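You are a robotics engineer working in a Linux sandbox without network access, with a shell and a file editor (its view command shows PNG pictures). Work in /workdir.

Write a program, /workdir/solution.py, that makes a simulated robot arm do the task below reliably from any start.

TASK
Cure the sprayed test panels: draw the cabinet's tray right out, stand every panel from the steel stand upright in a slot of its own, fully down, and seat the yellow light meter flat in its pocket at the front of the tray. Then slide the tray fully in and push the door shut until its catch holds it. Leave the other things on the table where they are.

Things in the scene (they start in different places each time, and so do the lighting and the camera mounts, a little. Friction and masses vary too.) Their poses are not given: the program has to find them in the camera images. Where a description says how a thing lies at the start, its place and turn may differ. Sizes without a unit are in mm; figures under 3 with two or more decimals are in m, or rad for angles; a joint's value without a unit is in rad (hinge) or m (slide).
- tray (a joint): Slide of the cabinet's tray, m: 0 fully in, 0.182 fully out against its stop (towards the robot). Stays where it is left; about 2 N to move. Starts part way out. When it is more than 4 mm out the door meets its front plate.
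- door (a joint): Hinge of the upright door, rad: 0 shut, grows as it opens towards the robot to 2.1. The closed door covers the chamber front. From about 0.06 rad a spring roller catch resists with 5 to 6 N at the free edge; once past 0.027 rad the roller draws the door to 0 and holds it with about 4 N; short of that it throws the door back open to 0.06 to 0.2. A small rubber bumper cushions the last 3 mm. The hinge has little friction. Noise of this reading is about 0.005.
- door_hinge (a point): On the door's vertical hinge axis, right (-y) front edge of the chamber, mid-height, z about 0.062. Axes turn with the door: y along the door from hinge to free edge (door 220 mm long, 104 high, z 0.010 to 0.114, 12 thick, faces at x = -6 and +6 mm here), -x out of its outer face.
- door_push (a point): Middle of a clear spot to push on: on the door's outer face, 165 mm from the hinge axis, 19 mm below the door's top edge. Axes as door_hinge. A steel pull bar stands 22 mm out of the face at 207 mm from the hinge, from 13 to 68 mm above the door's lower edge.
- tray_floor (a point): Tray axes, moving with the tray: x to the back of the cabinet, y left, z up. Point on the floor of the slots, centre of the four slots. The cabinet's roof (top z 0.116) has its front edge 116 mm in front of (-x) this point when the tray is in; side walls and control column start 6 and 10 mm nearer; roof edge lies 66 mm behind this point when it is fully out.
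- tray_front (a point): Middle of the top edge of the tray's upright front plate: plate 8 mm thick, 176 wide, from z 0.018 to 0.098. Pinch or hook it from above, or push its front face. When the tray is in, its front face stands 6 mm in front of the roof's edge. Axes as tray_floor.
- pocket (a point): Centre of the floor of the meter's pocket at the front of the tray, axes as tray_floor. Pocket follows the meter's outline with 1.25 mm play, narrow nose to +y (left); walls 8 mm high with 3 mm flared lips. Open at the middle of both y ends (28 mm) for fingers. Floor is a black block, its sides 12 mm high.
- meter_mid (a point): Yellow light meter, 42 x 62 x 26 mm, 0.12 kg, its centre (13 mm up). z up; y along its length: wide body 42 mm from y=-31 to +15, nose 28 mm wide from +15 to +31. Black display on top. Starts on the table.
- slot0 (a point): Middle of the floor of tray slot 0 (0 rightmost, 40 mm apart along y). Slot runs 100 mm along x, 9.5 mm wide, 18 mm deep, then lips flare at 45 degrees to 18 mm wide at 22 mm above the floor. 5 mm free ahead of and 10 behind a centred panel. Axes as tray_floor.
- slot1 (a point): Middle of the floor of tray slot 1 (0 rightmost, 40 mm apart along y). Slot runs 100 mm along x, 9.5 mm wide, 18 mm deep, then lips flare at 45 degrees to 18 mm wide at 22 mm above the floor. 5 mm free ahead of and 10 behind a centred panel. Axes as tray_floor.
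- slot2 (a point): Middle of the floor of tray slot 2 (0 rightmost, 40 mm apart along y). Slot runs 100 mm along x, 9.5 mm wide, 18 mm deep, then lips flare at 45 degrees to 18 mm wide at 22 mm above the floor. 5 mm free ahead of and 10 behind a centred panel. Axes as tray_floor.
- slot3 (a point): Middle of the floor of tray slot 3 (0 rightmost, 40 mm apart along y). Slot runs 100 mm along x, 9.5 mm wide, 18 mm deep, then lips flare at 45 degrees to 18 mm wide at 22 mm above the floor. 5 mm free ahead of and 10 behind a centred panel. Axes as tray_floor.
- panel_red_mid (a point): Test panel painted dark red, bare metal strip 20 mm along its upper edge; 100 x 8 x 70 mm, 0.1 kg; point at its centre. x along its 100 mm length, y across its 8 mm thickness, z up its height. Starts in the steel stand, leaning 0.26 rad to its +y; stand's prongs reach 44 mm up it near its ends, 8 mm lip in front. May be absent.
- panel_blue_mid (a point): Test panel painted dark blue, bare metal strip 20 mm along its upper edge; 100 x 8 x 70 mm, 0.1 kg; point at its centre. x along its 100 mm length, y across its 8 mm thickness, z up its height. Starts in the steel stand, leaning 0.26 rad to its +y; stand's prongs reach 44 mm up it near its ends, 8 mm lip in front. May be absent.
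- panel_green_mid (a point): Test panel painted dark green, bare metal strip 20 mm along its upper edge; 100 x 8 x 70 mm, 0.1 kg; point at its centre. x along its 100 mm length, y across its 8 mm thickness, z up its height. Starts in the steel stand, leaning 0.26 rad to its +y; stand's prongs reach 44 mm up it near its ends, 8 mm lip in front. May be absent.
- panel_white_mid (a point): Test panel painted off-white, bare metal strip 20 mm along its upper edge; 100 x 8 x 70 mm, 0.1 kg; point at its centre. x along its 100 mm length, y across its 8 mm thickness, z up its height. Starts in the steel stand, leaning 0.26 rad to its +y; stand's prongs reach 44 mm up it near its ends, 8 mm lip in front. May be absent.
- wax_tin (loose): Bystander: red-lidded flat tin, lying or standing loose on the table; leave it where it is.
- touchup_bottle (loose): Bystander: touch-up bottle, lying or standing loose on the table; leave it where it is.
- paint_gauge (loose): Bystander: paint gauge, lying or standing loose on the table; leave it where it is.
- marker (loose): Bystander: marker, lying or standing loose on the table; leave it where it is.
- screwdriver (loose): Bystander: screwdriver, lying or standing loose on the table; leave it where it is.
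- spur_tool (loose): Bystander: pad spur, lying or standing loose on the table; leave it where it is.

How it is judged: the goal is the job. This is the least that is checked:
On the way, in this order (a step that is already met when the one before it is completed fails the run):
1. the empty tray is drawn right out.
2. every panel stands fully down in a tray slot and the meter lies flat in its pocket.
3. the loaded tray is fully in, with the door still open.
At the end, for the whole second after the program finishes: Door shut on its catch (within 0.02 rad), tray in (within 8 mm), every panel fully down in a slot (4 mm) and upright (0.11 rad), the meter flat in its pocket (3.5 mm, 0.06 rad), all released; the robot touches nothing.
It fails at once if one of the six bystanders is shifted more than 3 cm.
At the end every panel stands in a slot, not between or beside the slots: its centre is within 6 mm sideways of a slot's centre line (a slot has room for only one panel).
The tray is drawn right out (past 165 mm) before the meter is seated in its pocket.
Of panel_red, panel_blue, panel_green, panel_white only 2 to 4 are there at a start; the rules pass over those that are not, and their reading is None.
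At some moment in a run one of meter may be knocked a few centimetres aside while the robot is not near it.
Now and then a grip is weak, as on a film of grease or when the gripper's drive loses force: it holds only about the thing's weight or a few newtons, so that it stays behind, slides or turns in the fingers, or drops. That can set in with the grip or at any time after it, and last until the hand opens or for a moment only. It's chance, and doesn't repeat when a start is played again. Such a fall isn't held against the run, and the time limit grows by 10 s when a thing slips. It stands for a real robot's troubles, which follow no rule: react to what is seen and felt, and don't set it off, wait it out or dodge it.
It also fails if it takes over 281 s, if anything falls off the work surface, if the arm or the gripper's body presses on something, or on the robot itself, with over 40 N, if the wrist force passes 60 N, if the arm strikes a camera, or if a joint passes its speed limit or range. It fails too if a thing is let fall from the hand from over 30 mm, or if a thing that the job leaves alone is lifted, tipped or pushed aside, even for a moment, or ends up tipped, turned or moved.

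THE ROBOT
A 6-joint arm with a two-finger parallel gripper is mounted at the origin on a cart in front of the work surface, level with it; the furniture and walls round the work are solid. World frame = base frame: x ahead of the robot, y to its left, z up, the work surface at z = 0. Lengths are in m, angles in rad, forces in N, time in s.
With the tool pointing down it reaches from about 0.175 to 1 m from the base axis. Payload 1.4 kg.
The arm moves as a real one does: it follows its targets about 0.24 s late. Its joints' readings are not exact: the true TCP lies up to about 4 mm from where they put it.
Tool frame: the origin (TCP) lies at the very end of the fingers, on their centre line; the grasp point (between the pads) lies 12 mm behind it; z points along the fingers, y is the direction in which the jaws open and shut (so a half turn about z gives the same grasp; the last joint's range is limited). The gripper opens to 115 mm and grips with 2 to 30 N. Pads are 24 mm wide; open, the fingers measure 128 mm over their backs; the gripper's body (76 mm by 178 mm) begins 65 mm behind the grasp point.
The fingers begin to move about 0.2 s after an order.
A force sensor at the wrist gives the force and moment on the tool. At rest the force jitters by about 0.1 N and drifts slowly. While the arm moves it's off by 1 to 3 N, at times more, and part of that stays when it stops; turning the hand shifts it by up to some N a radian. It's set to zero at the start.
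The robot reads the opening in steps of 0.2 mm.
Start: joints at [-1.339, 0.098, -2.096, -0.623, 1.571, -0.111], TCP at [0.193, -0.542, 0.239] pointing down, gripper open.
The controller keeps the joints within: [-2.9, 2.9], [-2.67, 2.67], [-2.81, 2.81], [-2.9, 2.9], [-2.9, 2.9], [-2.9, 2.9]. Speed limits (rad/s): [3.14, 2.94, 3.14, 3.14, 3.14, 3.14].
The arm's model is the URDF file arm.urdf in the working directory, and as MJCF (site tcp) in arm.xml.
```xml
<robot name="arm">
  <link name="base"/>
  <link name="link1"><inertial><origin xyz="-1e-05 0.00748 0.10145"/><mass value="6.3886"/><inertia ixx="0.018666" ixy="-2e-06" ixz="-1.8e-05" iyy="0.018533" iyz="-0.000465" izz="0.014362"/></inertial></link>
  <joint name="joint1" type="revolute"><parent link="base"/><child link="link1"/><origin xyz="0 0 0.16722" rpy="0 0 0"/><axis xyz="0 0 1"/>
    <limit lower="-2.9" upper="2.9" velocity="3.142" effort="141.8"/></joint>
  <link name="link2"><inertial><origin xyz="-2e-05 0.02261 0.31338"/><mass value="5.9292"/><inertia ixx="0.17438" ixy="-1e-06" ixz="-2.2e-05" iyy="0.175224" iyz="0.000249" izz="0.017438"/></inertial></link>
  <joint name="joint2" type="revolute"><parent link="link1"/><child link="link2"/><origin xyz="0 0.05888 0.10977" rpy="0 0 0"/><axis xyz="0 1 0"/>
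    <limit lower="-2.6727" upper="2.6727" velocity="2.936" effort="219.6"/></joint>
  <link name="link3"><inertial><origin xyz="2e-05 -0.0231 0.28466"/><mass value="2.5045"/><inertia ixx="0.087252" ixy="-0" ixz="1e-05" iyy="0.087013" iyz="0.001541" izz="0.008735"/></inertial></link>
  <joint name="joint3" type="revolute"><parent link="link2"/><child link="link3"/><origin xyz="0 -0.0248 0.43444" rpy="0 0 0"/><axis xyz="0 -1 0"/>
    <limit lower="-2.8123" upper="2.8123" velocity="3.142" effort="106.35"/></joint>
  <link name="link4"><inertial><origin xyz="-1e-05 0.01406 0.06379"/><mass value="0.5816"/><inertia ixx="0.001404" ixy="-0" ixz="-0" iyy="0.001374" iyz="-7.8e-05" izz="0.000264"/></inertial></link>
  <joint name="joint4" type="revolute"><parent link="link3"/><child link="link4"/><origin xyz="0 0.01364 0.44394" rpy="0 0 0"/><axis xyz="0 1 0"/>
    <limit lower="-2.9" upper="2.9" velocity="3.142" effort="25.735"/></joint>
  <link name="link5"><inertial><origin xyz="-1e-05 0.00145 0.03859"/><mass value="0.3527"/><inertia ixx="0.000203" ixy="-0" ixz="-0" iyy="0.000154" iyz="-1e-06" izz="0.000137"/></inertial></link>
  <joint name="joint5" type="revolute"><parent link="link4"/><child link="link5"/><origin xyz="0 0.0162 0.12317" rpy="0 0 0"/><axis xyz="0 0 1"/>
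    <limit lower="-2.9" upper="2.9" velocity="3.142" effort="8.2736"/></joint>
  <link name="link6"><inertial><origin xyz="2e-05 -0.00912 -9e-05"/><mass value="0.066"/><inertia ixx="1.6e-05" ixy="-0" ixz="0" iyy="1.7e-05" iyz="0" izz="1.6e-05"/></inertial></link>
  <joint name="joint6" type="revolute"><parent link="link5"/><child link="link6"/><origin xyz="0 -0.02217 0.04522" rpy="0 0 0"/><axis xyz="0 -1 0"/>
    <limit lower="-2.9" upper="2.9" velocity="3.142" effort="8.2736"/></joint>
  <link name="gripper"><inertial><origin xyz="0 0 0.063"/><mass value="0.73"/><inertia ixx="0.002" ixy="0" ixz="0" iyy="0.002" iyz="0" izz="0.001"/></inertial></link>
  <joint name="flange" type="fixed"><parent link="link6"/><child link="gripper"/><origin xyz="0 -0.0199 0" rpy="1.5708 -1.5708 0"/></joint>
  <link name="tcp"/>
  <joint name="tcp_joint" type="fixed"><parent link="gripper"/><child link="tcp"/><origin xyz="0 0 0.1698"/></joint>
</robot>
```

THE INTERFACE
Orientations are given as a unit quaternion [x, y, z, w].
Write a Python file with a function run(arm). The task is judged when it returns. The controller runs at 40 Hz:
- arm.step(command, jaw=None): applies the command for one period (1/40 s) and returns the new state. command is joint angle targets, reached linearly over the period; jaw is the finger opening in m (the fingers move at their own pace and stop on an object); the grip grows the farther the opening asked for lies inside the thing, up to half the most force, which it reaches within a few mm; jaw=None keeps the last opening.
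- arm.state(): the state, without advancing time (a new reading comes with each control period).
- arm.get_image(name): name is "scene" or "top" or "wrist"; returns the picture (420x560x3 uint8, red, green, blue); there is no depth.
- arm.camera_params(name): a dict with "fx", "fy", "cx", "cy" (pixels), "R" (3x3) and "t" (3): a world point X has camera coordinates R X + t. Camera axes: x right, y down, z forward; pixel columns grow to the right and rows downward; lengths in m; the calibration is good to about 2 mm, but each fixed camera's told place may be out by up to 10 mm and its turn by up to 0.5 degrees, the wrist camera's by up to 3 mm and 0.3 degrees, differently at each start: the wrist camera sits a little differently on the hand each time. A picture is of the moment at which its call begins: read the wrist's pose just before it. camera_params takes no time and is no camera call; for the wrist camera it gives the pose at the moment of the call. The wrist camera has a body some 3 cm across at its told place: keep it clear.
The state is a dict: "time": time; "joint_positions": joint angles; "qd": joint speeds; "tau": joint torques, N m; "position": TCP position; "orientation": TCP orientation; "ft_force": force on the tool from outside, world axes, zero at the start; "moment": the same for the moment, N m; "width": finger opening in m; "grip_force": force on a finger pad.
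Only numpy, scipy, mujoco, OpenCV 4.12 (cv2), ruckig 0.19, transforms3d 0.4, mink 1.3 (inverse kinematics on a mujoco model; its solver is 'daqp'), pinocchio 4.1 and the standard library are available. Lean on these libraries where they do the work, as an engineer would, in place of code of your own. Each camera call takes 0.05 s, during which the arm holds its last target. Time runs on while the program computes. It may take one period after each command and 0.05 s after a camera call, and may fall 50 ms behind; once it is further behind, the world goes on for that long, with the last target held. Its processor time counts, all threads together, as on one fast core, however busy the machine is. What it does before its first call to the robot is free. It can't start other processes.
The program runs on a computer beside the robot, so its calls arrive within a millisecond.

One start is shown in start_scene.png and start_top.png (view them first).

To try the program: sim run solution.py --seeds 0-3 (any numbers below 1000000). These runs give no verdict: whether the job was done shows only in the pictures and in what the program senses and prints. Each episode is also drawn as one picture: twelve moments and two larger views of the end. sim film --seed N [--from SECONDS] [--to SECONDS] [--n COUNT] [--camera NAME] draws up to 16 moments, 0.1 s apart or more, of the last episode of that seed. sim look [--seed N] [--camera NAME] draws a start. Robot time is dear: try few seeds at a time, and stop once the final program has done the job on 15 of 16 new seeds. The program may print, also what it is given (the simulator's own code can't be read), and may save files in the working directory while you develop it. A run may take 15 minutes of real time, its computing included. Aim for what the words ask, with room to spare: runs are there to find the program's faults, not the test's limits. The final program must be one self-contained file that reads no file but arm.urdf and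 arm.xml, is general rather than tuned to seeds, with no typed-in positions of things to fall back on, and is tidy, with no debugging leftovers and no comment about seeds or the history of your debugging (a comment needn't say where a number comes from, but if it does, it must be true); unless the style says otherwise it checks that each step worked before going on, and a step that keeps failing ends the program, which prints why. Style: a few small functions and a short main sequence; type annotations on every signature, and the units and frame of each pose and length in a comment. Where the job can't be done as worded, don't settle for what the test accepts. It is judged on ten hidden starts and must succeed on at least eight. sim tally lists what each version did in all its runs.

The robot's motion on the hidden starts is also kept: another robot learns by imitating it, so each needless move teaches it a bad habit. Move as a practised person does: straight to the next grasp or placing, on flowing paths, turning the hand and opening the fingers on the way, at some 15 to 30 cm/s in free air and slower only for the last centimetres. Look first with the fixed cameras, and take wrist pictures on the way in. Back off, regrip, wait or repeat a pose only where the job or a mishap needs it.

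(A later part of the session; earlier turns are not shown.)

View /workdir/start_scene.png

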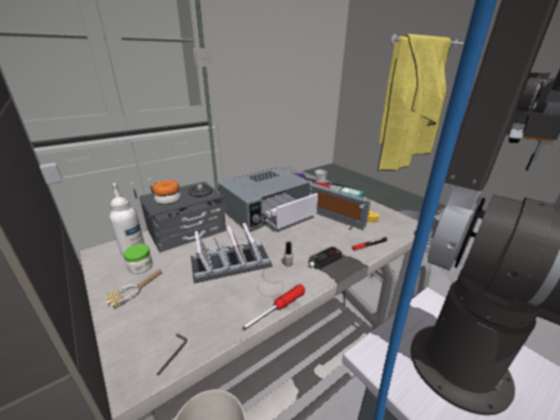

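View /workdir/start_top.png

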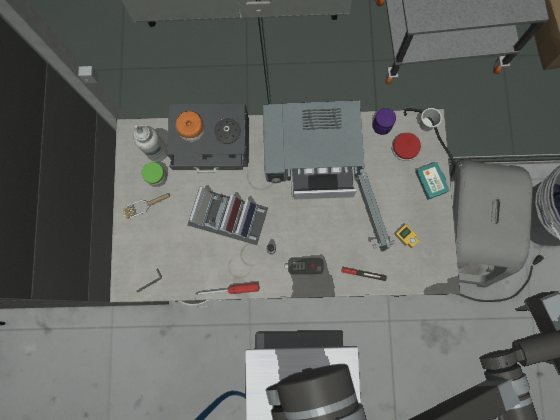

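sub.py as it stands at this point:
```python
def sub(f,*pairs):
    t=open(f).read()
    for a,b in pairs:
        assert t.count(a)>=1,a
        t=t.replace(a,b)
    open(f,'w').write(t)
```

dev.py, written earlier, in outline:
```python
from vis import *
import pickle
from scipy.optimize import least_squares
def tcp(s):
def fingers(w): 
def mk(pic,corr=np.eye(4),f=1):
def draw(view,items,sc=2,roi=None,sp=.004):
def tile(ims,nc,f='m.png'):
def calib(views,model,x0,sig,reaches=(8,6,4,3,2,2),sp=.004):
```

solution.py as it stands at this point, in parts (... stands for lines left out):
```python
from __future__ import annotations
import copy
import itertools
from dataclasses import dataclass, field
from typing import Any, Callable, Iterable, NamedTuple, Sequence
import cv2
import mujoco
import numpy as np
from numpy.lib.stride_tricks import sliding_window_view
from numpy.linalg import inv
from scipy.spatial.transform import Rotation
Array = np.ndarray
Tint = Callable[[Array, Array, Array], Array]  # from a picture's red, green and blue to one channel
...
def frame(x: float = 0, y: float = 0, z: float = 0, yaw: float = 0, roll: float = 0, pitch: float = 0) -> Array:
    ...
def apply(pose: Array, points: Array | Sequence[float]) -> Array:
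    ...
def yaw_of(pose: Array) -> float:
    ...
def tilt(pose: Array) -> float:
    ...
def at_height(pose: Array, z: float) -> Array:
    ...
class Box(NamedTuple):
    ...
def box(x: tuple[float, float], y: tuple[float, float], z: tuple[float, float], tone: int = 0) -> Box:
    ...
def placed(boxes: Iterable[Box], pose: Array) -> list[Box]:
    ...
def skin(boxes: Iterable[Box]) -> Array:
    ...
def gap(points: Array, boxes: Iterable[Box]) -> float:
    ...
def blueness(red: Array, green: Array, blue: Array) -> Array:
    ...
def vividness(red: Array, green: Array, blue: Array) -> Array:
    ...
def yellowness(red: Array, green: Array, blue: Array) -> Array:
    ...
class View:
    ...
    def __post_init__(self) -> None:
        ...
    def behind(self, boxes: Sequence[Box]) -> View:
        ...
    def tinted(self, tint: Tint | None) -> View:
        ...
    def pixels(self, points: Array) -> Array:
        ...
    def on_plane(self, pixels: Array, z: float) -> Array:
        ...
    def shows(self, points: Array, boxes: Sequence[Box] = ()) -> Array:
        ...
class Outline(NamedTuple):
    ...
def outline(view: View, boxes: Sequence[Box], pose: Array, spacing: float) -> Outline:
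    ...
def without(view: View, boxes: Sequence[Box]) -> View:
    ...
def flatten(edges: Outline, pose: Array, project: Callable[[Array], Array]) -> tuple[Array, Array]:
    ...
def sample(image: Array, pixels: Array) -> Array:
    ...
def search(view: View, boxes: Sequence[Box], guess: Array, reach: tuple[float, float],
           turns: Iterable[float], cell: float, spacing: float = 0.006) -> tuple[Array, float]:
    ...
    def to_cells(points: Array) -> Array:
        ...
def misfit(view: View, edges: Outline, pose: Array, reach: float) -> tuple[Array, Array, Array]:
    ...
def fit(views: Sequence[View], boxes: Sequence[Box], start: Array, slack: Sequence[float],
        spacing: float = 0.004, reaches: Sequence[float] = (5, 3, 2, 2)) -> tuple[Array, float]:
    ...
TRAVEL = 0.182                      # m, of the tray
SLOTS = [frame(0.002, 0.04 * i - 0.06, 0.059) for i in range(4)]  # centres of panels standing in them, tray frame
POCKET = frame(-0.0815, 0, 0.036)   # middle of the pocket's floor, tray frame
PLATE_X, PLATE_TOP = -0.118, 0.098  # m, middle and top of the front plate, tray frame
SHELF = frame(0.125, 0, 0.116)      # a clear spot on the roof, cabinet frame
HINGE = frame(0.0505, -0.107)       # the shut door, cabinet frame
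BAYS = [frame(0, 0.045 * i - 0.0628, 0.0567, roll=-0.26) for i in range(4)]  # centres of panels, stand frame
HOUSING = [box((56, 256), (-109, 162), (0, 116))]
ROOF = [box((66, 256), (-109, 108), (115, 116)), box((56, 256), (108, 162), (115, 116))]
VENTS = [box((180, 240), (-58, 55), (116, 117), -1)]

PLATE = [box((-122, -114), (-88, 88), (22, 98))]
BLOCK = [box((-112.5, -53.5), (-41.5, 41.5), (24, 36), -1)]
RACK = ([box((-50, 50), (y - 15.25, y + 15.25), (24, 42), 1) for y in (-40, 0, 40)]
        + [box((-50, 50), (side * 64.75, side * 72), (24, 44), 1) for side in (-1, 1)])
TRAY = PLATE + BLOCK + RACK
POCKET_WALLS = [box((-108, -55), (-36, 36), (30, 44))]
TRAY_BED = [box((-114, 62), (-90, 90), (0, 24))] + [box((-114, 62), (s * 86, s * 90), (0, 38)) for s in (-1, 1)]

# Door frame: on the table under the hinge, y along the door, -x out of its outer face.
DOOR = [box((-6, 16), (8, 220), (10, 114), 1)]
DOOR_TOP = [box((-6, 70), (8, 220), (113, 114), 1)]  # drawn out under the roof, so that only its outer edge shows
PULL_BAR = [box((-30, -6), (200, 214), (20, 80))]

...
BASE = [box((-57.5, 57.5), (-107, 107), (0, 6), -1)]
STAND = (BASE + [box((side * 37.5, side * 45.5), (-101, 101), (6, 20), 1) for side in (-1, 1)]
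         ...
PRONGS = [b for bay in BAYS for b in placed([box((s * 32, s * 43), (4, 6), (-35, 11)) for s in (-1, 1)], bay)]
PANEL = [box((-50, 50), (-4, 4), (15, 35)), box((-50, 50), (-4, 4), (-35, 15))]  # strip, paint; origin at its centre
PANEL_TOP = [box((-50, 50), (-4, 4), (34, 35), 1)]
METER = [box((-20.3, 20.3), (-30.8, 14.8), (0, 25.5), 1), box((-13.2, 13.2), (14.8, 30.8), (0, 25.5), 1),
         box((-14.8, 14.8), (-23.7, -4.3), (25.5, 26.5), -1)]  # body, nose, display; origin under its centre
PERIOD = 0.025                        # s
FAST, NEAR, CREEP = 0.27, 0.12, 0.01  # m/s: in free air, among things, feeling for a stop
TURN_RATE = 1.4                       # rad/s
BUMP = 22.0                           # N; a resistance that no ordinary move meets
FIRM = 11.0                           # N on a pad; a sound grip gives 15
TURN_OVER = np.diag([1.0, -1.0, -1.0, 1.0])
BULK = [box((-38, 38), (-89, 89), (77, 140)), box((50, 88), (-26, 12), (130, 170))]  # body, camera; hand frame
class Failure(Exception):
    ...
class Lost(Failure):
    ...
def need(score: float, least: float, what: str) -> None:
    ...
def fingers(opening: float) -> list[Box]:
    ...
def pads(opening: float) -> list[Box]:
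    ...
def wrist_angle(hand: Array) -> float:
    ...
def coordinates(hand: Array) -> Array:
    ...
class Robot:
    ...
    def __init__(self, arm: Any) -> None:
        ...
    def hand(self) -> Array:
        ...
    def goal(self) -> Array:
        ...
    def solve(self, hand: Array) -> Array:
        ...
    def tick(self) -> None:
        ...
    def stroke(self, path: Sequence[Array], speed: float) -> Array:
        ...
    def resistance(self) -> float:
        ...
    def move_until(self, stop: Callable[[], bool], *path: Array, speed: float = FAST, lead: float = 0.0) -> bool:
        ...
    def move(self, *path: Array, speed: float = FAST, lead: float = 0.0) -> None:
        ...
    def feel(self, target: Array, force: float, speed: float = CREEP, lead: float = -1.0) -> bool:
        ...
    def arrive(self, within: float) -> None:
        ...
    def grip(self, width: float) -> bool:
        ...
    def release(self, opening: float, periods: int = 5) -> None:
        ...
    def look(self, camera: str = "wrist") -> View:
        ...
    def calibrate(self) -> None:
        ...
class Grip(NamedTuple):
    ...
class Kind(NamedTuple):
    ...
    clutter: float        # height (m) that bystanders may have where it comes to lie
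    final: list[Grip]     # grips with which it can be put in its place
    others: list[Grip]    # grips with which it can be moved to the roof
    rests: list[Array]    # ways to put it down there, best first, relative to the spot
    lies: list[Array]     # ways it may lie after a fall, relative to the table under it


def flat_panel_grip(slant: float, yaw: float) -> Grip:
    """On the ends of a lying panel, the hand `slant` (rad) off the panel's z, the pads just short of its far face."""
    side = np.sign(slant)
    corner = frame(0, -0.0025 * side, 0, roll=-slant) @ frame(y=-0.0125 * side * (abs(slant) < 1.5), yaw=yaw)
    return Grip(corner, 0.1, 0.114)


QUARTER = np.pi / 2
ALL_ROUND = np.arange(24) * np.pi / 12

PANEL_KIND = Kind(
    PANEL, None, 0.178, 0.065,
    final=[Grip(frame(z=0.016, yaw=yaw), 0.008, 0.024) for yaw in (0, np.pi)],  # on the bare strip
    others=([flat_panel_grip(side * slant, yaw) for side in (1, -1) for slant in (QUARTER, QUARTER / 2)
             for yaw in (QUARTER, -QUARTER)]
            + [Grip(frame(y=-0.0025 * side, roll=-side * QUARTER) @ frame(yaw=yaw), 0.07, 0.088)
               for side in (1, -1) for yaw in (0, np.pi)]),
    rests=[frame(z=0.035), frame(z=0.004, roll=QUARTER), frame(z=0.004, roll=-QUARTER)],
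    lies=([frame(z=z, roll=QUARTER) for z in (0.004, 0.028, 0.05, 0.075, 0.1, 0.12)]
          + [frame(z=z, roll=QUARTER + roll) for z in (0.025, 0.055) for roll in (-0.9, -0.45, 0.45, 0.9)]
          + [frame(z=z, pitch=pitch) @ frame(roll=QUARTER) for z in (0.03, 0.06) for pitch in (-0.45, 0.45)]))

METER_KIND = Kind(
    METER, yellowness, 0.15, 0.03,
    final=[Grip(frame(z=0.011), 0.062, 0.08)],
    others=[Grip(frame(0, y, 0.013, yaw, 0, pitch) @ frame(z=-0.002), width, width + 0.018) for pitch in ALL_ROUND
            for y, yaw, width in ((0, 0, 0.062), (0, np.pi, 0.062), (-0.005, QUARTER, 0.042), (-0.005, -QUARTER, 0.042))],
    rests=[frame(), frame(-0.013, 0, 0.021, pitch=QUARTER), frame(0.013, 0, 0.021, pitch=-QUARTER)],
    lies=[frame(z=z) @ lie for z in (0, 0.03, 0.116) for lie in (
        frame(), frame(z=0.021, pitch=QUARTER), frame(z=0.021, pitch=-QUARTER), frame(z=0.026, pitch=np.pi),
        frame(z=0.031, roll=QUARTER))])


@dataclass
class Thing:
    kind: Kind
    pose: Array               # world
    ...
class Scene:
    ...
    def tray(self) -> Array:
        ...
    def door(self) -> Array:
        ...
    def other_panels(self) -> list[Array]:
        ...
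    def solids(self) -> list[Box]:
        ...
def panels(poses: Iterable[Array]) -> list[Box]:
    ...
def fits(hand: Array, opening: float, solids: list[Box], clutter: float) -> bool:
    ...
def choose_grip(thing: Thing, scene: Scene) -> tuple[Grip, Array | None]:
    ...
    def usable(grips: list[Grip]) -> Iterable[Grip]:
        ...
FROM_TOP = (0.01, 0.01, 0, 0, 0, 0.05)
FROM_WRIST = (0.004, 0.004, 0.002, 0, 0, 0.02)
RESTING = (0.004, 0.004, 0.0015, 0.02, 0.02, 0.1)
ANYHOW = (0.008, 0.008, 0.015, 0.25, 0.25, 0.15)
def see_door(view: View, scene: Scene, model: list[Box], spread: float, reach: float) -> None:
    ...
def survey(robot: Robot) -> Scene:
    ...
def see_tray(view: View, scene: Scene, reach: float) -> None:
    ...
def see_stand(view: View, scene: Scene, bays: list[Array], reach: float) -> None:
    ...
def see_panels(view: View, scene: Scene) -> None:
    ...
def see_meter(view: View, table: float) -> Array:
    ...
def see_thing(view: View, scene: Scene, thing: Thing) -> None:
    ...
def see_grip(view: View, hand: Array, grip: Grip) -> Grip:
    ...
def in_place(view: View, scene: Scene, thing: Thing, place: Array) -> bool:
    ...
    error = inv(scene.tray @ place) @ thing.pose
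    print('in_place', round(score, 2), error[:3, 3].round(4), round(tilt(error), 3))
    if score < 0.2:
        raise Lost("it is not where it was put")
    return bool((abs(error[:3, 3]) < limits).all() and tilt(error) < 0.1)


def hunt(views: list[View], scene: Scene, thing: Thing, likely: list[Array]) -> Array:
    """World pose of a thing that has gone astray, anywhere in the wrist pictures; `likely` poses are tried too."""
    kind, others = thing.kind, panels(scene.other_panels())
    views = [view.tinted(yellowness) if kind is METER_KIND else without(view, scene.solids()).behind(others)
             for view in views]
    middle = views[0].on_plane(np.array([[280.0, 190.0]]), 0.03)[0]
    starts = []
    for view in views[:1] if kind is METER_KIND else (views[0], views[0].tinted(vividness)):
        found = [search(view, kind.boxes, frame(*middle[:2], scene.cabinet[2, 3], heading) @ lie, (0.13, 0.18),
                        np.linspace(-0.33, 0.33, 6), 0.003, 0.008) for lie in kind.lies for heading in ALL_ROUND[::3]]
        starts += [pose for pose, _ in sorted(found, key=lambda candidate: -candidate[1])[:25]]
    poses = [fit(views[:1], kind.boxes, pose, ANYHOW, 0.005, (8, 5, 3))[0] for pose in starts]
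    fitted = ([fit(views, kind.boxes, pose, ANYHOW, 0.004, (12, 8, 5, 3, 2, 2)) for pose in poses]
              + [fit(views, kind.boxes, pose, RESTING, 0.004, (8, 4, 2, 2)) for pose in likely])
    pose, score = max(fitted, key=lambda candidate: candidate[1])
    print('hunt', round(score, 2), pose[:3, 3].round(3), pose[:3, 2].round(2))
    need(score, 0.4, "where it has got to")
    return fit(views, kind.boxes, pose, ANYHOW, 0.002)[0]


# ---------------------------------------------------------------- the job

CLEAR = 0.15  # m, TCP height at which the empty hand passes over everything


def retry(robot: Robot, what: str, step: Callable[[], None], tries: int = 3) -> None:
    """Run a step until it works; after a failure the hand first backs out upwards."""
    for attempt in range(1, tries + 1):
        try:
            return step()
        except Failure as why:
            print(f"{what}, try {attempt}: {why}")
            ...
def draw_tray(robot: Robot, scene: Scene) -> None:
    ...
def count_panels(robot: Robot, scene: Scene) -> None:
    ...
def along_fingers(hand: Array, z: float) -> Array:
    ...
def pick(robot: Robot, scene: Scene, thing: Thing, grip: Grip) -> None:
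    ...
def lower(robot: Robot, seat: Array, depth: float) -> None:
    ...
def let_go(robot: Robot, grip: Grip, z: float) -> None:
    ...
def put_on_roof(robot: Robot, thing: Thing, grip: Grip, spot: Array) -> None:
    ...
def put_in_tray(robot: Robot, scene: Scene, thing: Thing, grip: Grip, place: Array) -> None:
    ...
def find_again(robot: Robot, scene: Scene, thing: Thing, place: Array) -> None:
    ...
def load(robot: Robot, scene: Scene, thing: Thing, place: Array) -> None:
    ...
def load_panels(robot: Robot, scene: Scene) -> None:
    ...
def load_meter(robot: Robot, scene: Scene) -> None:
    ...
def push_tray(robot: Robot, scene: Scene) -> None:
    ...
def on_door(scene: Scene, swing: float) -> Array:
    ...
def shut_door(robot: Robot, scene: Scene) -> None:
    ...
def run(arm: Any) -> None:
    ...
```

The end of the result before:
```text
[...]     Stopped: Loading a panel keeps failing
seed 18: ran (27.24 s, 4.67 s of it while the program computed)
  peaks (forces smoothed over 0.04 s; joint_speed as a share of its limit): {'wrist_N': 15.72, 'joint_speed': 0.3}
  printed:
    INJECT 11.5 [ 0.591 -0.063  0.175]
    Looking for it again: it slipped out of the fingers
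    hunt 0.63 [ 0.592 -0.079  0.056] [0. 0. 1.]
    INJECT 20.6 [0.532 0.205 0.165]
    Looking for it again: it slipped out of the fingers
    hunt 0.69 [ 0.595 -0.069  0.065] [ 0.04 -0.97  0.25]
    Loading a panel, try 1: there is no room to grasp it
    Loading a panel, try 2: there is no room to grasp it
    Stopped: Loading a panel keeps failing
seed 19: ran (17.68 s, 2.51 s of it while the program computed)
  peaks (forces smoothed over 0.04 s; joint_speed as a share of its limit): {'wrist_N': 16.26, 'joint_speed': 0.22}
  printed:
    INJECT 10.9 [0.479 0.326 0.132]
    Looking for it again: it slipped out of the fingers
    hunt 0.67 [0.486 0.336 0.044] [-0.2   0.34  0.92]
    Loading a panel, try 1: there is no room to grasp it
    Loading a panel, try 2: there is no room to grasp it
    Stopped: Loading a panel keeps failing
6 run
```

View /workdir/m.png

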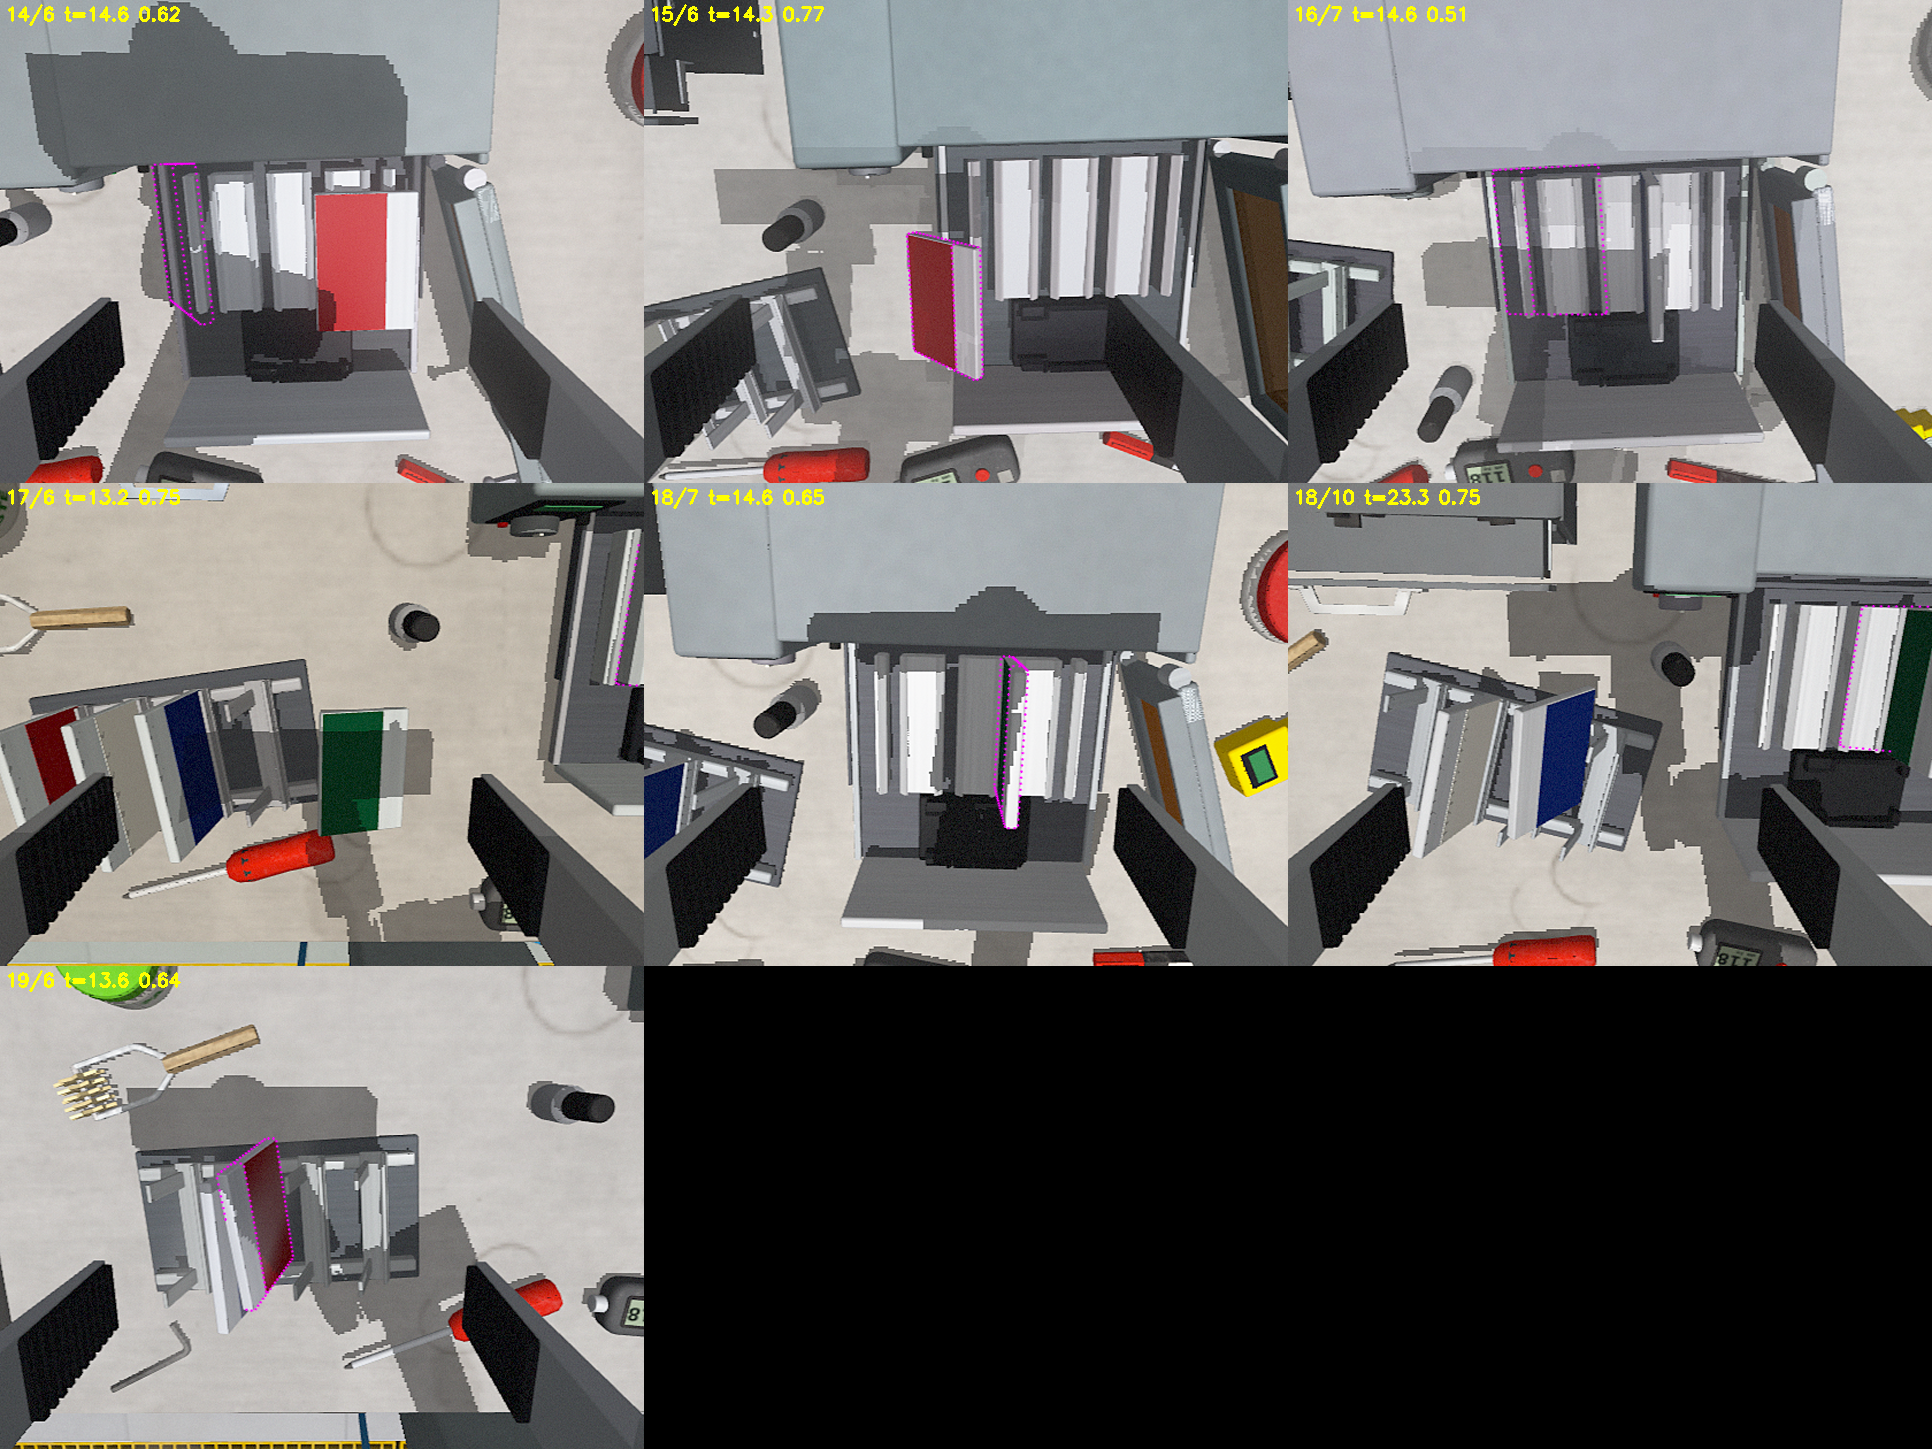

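```bash
cd /workdir; python - <<'E'
from sub import sub
t=open('job.py').read()
a=t.index("def hunt(");b=t.index("# ---------------------------------------------------------------- the job")
t=t[:a]+'''def hunt(views: list[View], scene: Scene, thing: Thing, likely: list[Array]) -> Array:
    """World pose of a thing that has gone astray, anywhere in the wrist pictures; `likely` poses are tried too."""
    kind, hiding = thing.kind, panels(scene.other_panels()) + placed(HOUSING, scene.cabinet)
    views = [view.tinted(yellowness) if kind is METER_KIND else without(view, scene.solids()).behind(hiding)
             for view in views]
    middle = views[0].on_plane(np.array([[280.0, 190.0]]), 0.03)[0]
    starts = list(likely)
    for view in views[:1] if kind is METER_KIND else (views[0], views[0].tinted(vividness)):
        bare = copy.copy(view)
        bare.screens = []
        found = [search(bare, kind.boxes, frame(*middle[:2], scene.cabinet[2, 3], heading) @ lie, (0.13, 0.18),
                        np.linspace(-0.33, 0.33, 6), 0.003, 0.008) for lie in kind.lies for heading in ALL_ROUND[::3]]
        found.sort(key=lambda candidate: -candidate[1])
        starts += [fit([view], kind.boxes, pose, ANYHOW, 0.005, (8, 5, 3))[0] for pose, _ in found[:30]]

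    def weighed(pose: Array) -> tuple[float, Array]:
        pose, score = fit(views, kind.boxes, pose, ANYHOW, 0.004, (3, 2, 2))
        return (score - 0.35) * sum(len(outline(view, kind.boxes, pose, 0.004).tone) for view in views), pose

    poses = [fit(views, kind.boxes, pose, ANYHOW, 0.005, (14, 8, 5, 3))[0] for pose in starts]
    evidence, pose = max(map(weighed, likely + poses), key=lambda candidate: candidate[0])
    print('hunt', round(evidence, 2), pose[:3, 3].round(3), pose[:3, 2].round(2), sorted([round(weighed(p)[0]) for p in likely + poses if np.linalg.norm((p - pose)[:3, 3]) > .01])[-3:])
    need(evidence, 15, "where it has got to")
    return pose


'''+t[b:]
open('job.py','w').write(t)
E
cat > th.py <<'E'
from solution import *
from dev import draw,tile,pickle
import glob,time,sys
I=[]
for n,f in enumerate(sorted(glob.glob('d/h_*.pkl'))):
    if len(sys.argv)>1 and n<int(sys.argv[1]): continue
    V,sc,ism,likely=pickle.load(open(f,'rb'));V=[View(a,b,c,[Box(*x) for x in d]) for a,b,c,d in V];sc=Scene(**sc)
    th=Thing(METER_KIND if ism else PANEL_KIND,likely[0]);t=time.time();print(n,end=' ')
    try:
        th.pose=hunt(V,sc,th,likely);g,spot=choose_grip(th,sc);print('   grip',g.width,coordinates(th.pose@g.pose).round(3),None if spot is None else spot[:3,2].round(1),round(time.time()-t,1))
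    except Failure as e:print('   ',e)
    im=draw(V[1],[(th.kind.boxes,th.pose)],.9);cv2.putText(im,str(n),(5,20),0,.6,(0,255,255),2);I.append(im)
tile(I,4)
E
cat vis.py mod.py rob.py job.py > solution.py; python th.py
```

View /workdir/m.png

```text
0 hunt 73.89 [0.457 0.151 0.007] [ 0.01 -0.98 -0.2 ] [49, 51, 67]
    there is no room to grasp it
1 hunt 40.62 [ 0.582 -0.122  0.042] [ 0.02 -1.    0.01] [26, 28, 29]
    there is no room to grasp it
2 hunt 46.36 [ 0.588 -0.096  0.057] [-0.06  0.02  1.  ] [31, 33, 34]
   grip 0.008 [ 0.587 -0.096  0.073  0.038 -0.026 -0.055] None 4.7
3 hunt 85.22 [0.517 0.019 0.024] [ 0.02 -0.71  0.71] [48, 55, 58]
    there is no room to grasp it
4 hunt 28.71 [0.483 0.336 0.043] [-0.25  0.35  0.9 ] [17, 17, 20]
    there is no room to grasp it
5 hunt 47.74 [ 0.591 -0.079  0.054] [0.03 0.01 1.  ] [30, 33, 40]
   grip 0.008 [ 0.591 -0.079  0.07  -0.026 -0.014  0.027] None 5.0
6 hunt 41.34 [0.532 0.164 0.04 ] [-0.13  0.64  0.76] [27, 32, 39]
    there is no room to grasp it
```

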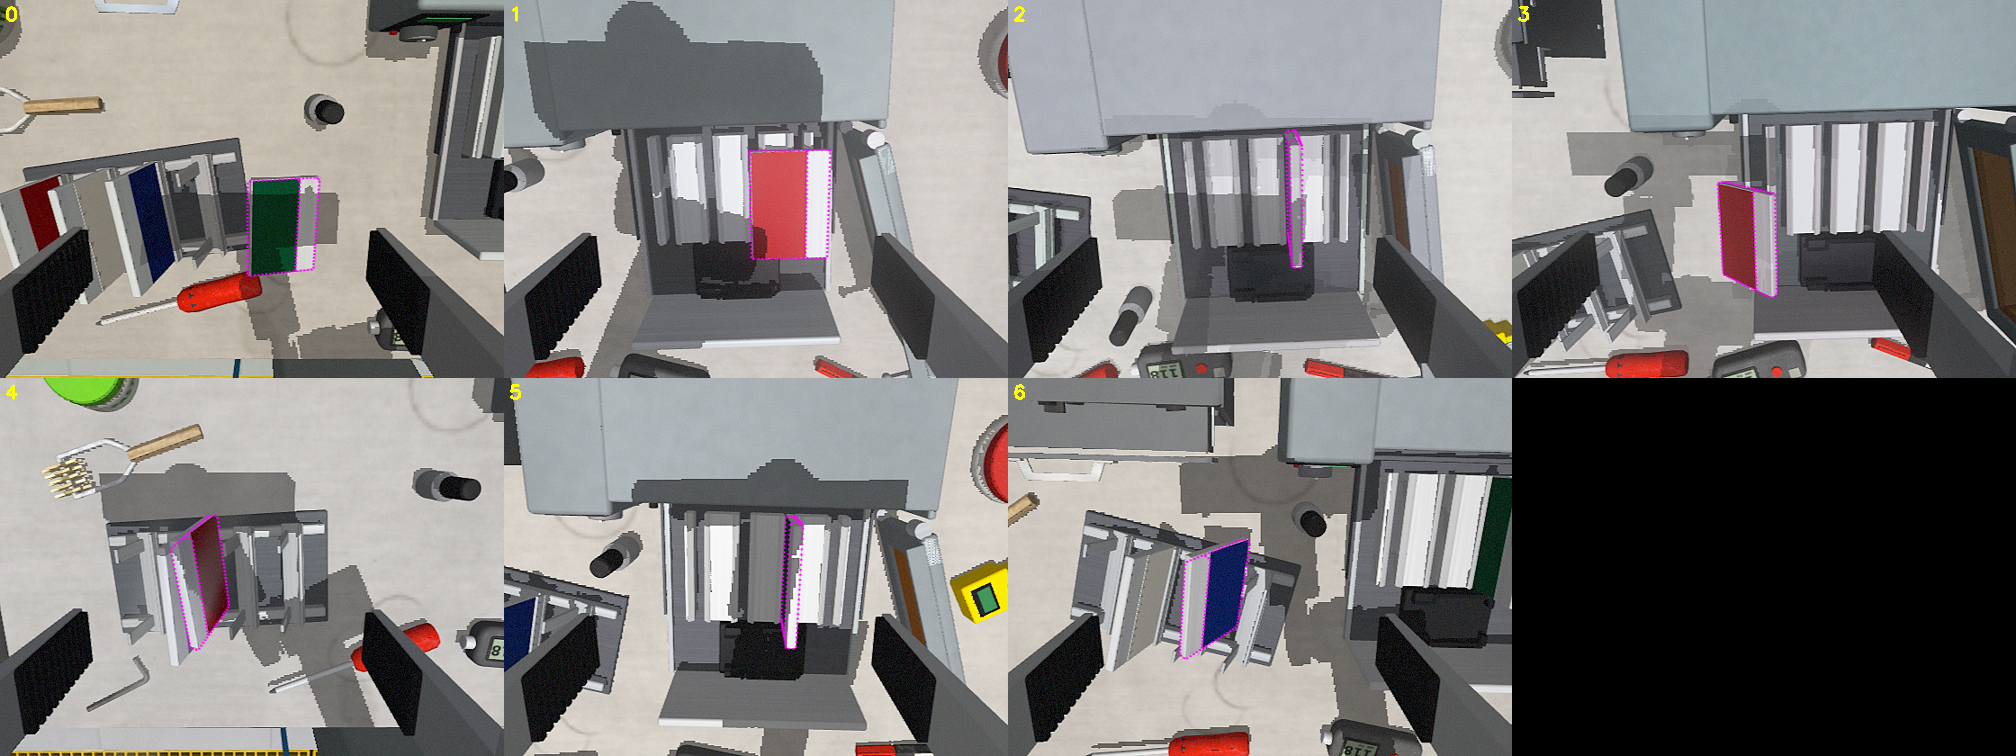

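```bash
cd /workdir; python - <<'E'
from sub import sub
t=open('job.py').read()
a=t.index("def flat_panel_grip");b=t.index("    rests=[frame(z=0.035)")
t=t[:a]+'''QUARTER = np.pi / 2
ALL_ROUND = np.arange(24) * np.pi / 12


def panel_grips() -> Iterable[Grip]:
    """Grips on a fallen panel: on its strip, on its ends at any slant, and across its height."""
    for flip in (0, np.pi):
        for x in (-0.03, 0, 0.03):
            yield Grip(frame(x, 0, 0.016, flip), 0.008, 0.02)
        for z in (0.01, 0.025):
            yield Grip(frame(0, 0, z, QUARTER + flip), 0.1, 0.114)
        for side, slant, z in itertools.product((1, -1), np.arange(1, 7) * np.pi / 8, (0, 0.022)):
            corner = frame(0, -0.0025 * side, z, roll=-side * slant)  # of the pads: just short of the far face
            edge = -0.0125 * side * np.sign(round(np.cos(slant), 3))
            yield Grip(corner @ frame(y=edge, yaw=QUARTER + flip), 0.1, 0.114)
        for side, x in itertools.product((1, -1), (0, -0.02, 0.02)):
            yield Grip(frame(x, -0.0025 * side, roll=-side * QUARTER) @ frame(yaw=flip), 0.07, 0.084)


PANEL_KIND = Kind(
    PANEL, None, 0.178, 0.065,
    final=[Grip(frame(z=0.016, yaw=yaw), 0.008, 0.024) for yaw in (0, np.pi)],  # on the bare strip
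    others=list(panel_grips()),
'''+t[b:]
open('job.py','w').write(t)
sub('mod.py',("TRAY_BED = [box((-114, 62), (-90, 90), (0, 24))] + [box((-114, 62), (s * 86, s * 90), (0, 38)) for s in (-1, 1)]",
"""TRAY_BED = ([box((-114, 62), (-90, 90), (0, 24))] + [box((-114, 62), (s * 86, s * 90), (0, 38)) for s in (-1, 1)]
            + [box((-50, 50), (y + s * 8, y + s * 11), (42, 46)) for y in (-60, -20, 20, 60) for s in (-1, 1)])  # lips"""))
sub('job.py',('''    need(evidence, 15, "where it has got to")
    return pose
''','''    need(evidence, 15, "where it has got to")
    return settled(pose, kind, scene, views[0])
'''),('''def hunt(''','''def settled(pose: Array, kind: Kind, scene: Scene, view: View) -> Array:
    """A world pose moved a little along the line of sight, so that the thing lies on something and not in it."""
    sight = (view.pose - pose)[:3, 3] / (view.pose - pose)[2, 3]
    solids = scene.solids() + placed([box((-900, 900), (-900, 900), (-50, 0))], scene.cabinet)
    moved = [frame(*sight * rise) @ pose for rise in np.arange(-0.006, 0.01, 0.0005)]
    free = [gap(skin(placed(kind.boxes, candidate)), solids) > 0 for candidate in moved]
    return next((moved[i] for i in range(1, len(moved)) if free[i] and not free[i - 1]), pose)


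def hunt('''))
sub('th.py',("th.pose=hunt(V,sc,th,likely);","th.pose=hunt(V,sc,th,likely);print('   ',th.pose[:3,3].round(4),sc.cabinet[2,3].round(4),end='');"))
E
cat vis.py mod.py rob.py job.py > solution.py; python th.py
```

```text
0 hunt 73.89 [0.457 0.151 0.007] [ 0.01 -0.98 -0.2 ] [49, 51, 53]
    [0.4605 0.1495 0.0147] -0.0006   grip 0.07 [ 0.481  0.15   0.014  0.011  0.204 -0.08 ] [-0. -1.  0.] 5.7
1 hunt 33.52 [0.61  0.003 0.056] [ 0.07 -0.53  0.84] [22, 28, 34]
    [0.6103 0.0029 0.0559] -0.0002   grip 0.008 [ 0.582 -0.007  0.071  0.032  0.567  0.055] [0. 0. 1.] 4.8
2 hunt 43.62 [0.592 0.004 0.038] [-0.01  0.42 -0.91] [33, 35, 36]
    [0.5919 0.0039 0.0376] -0.0016    there is no room to grasp it
3 hunt 84.39 [0.517 0.019 0.024] [ 0.02 -0.71  0.71] [23, 29, 30]
    [0.5169 0.0187 0.0243] -0.0009    there is no room to grasp it
4 hunt 28.71 [0.483 0.336 0.043] [-0.25  0.35  0.9 ] [17, 17, 20]
    [0.4849 0.3336 0.0497] -0.0016   grip 0.1 [ 0.478  0.356  0.069 -1.486  0.242  0.012] [0. 0. 1.] 4.9
5 hunt 42.52 [0.594 0.001 0.024] [0.02 0.6  0.8 ] [24, 32, 38]
    [0.5935 0.0011 0.0242] -0.0021    there is no room to grasp it
6 hunt 41.34 [0.532 0.164 0.04 ] [-0.13  0.64  0.76] [14, 17, 25]
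    [0.5352 0.1616 0.0485] -0.0021   grip 0.1 [ 0.535  0.19   0.065  1.421 -0.284 -0.124] [0. 0. 1.] 4.7
```

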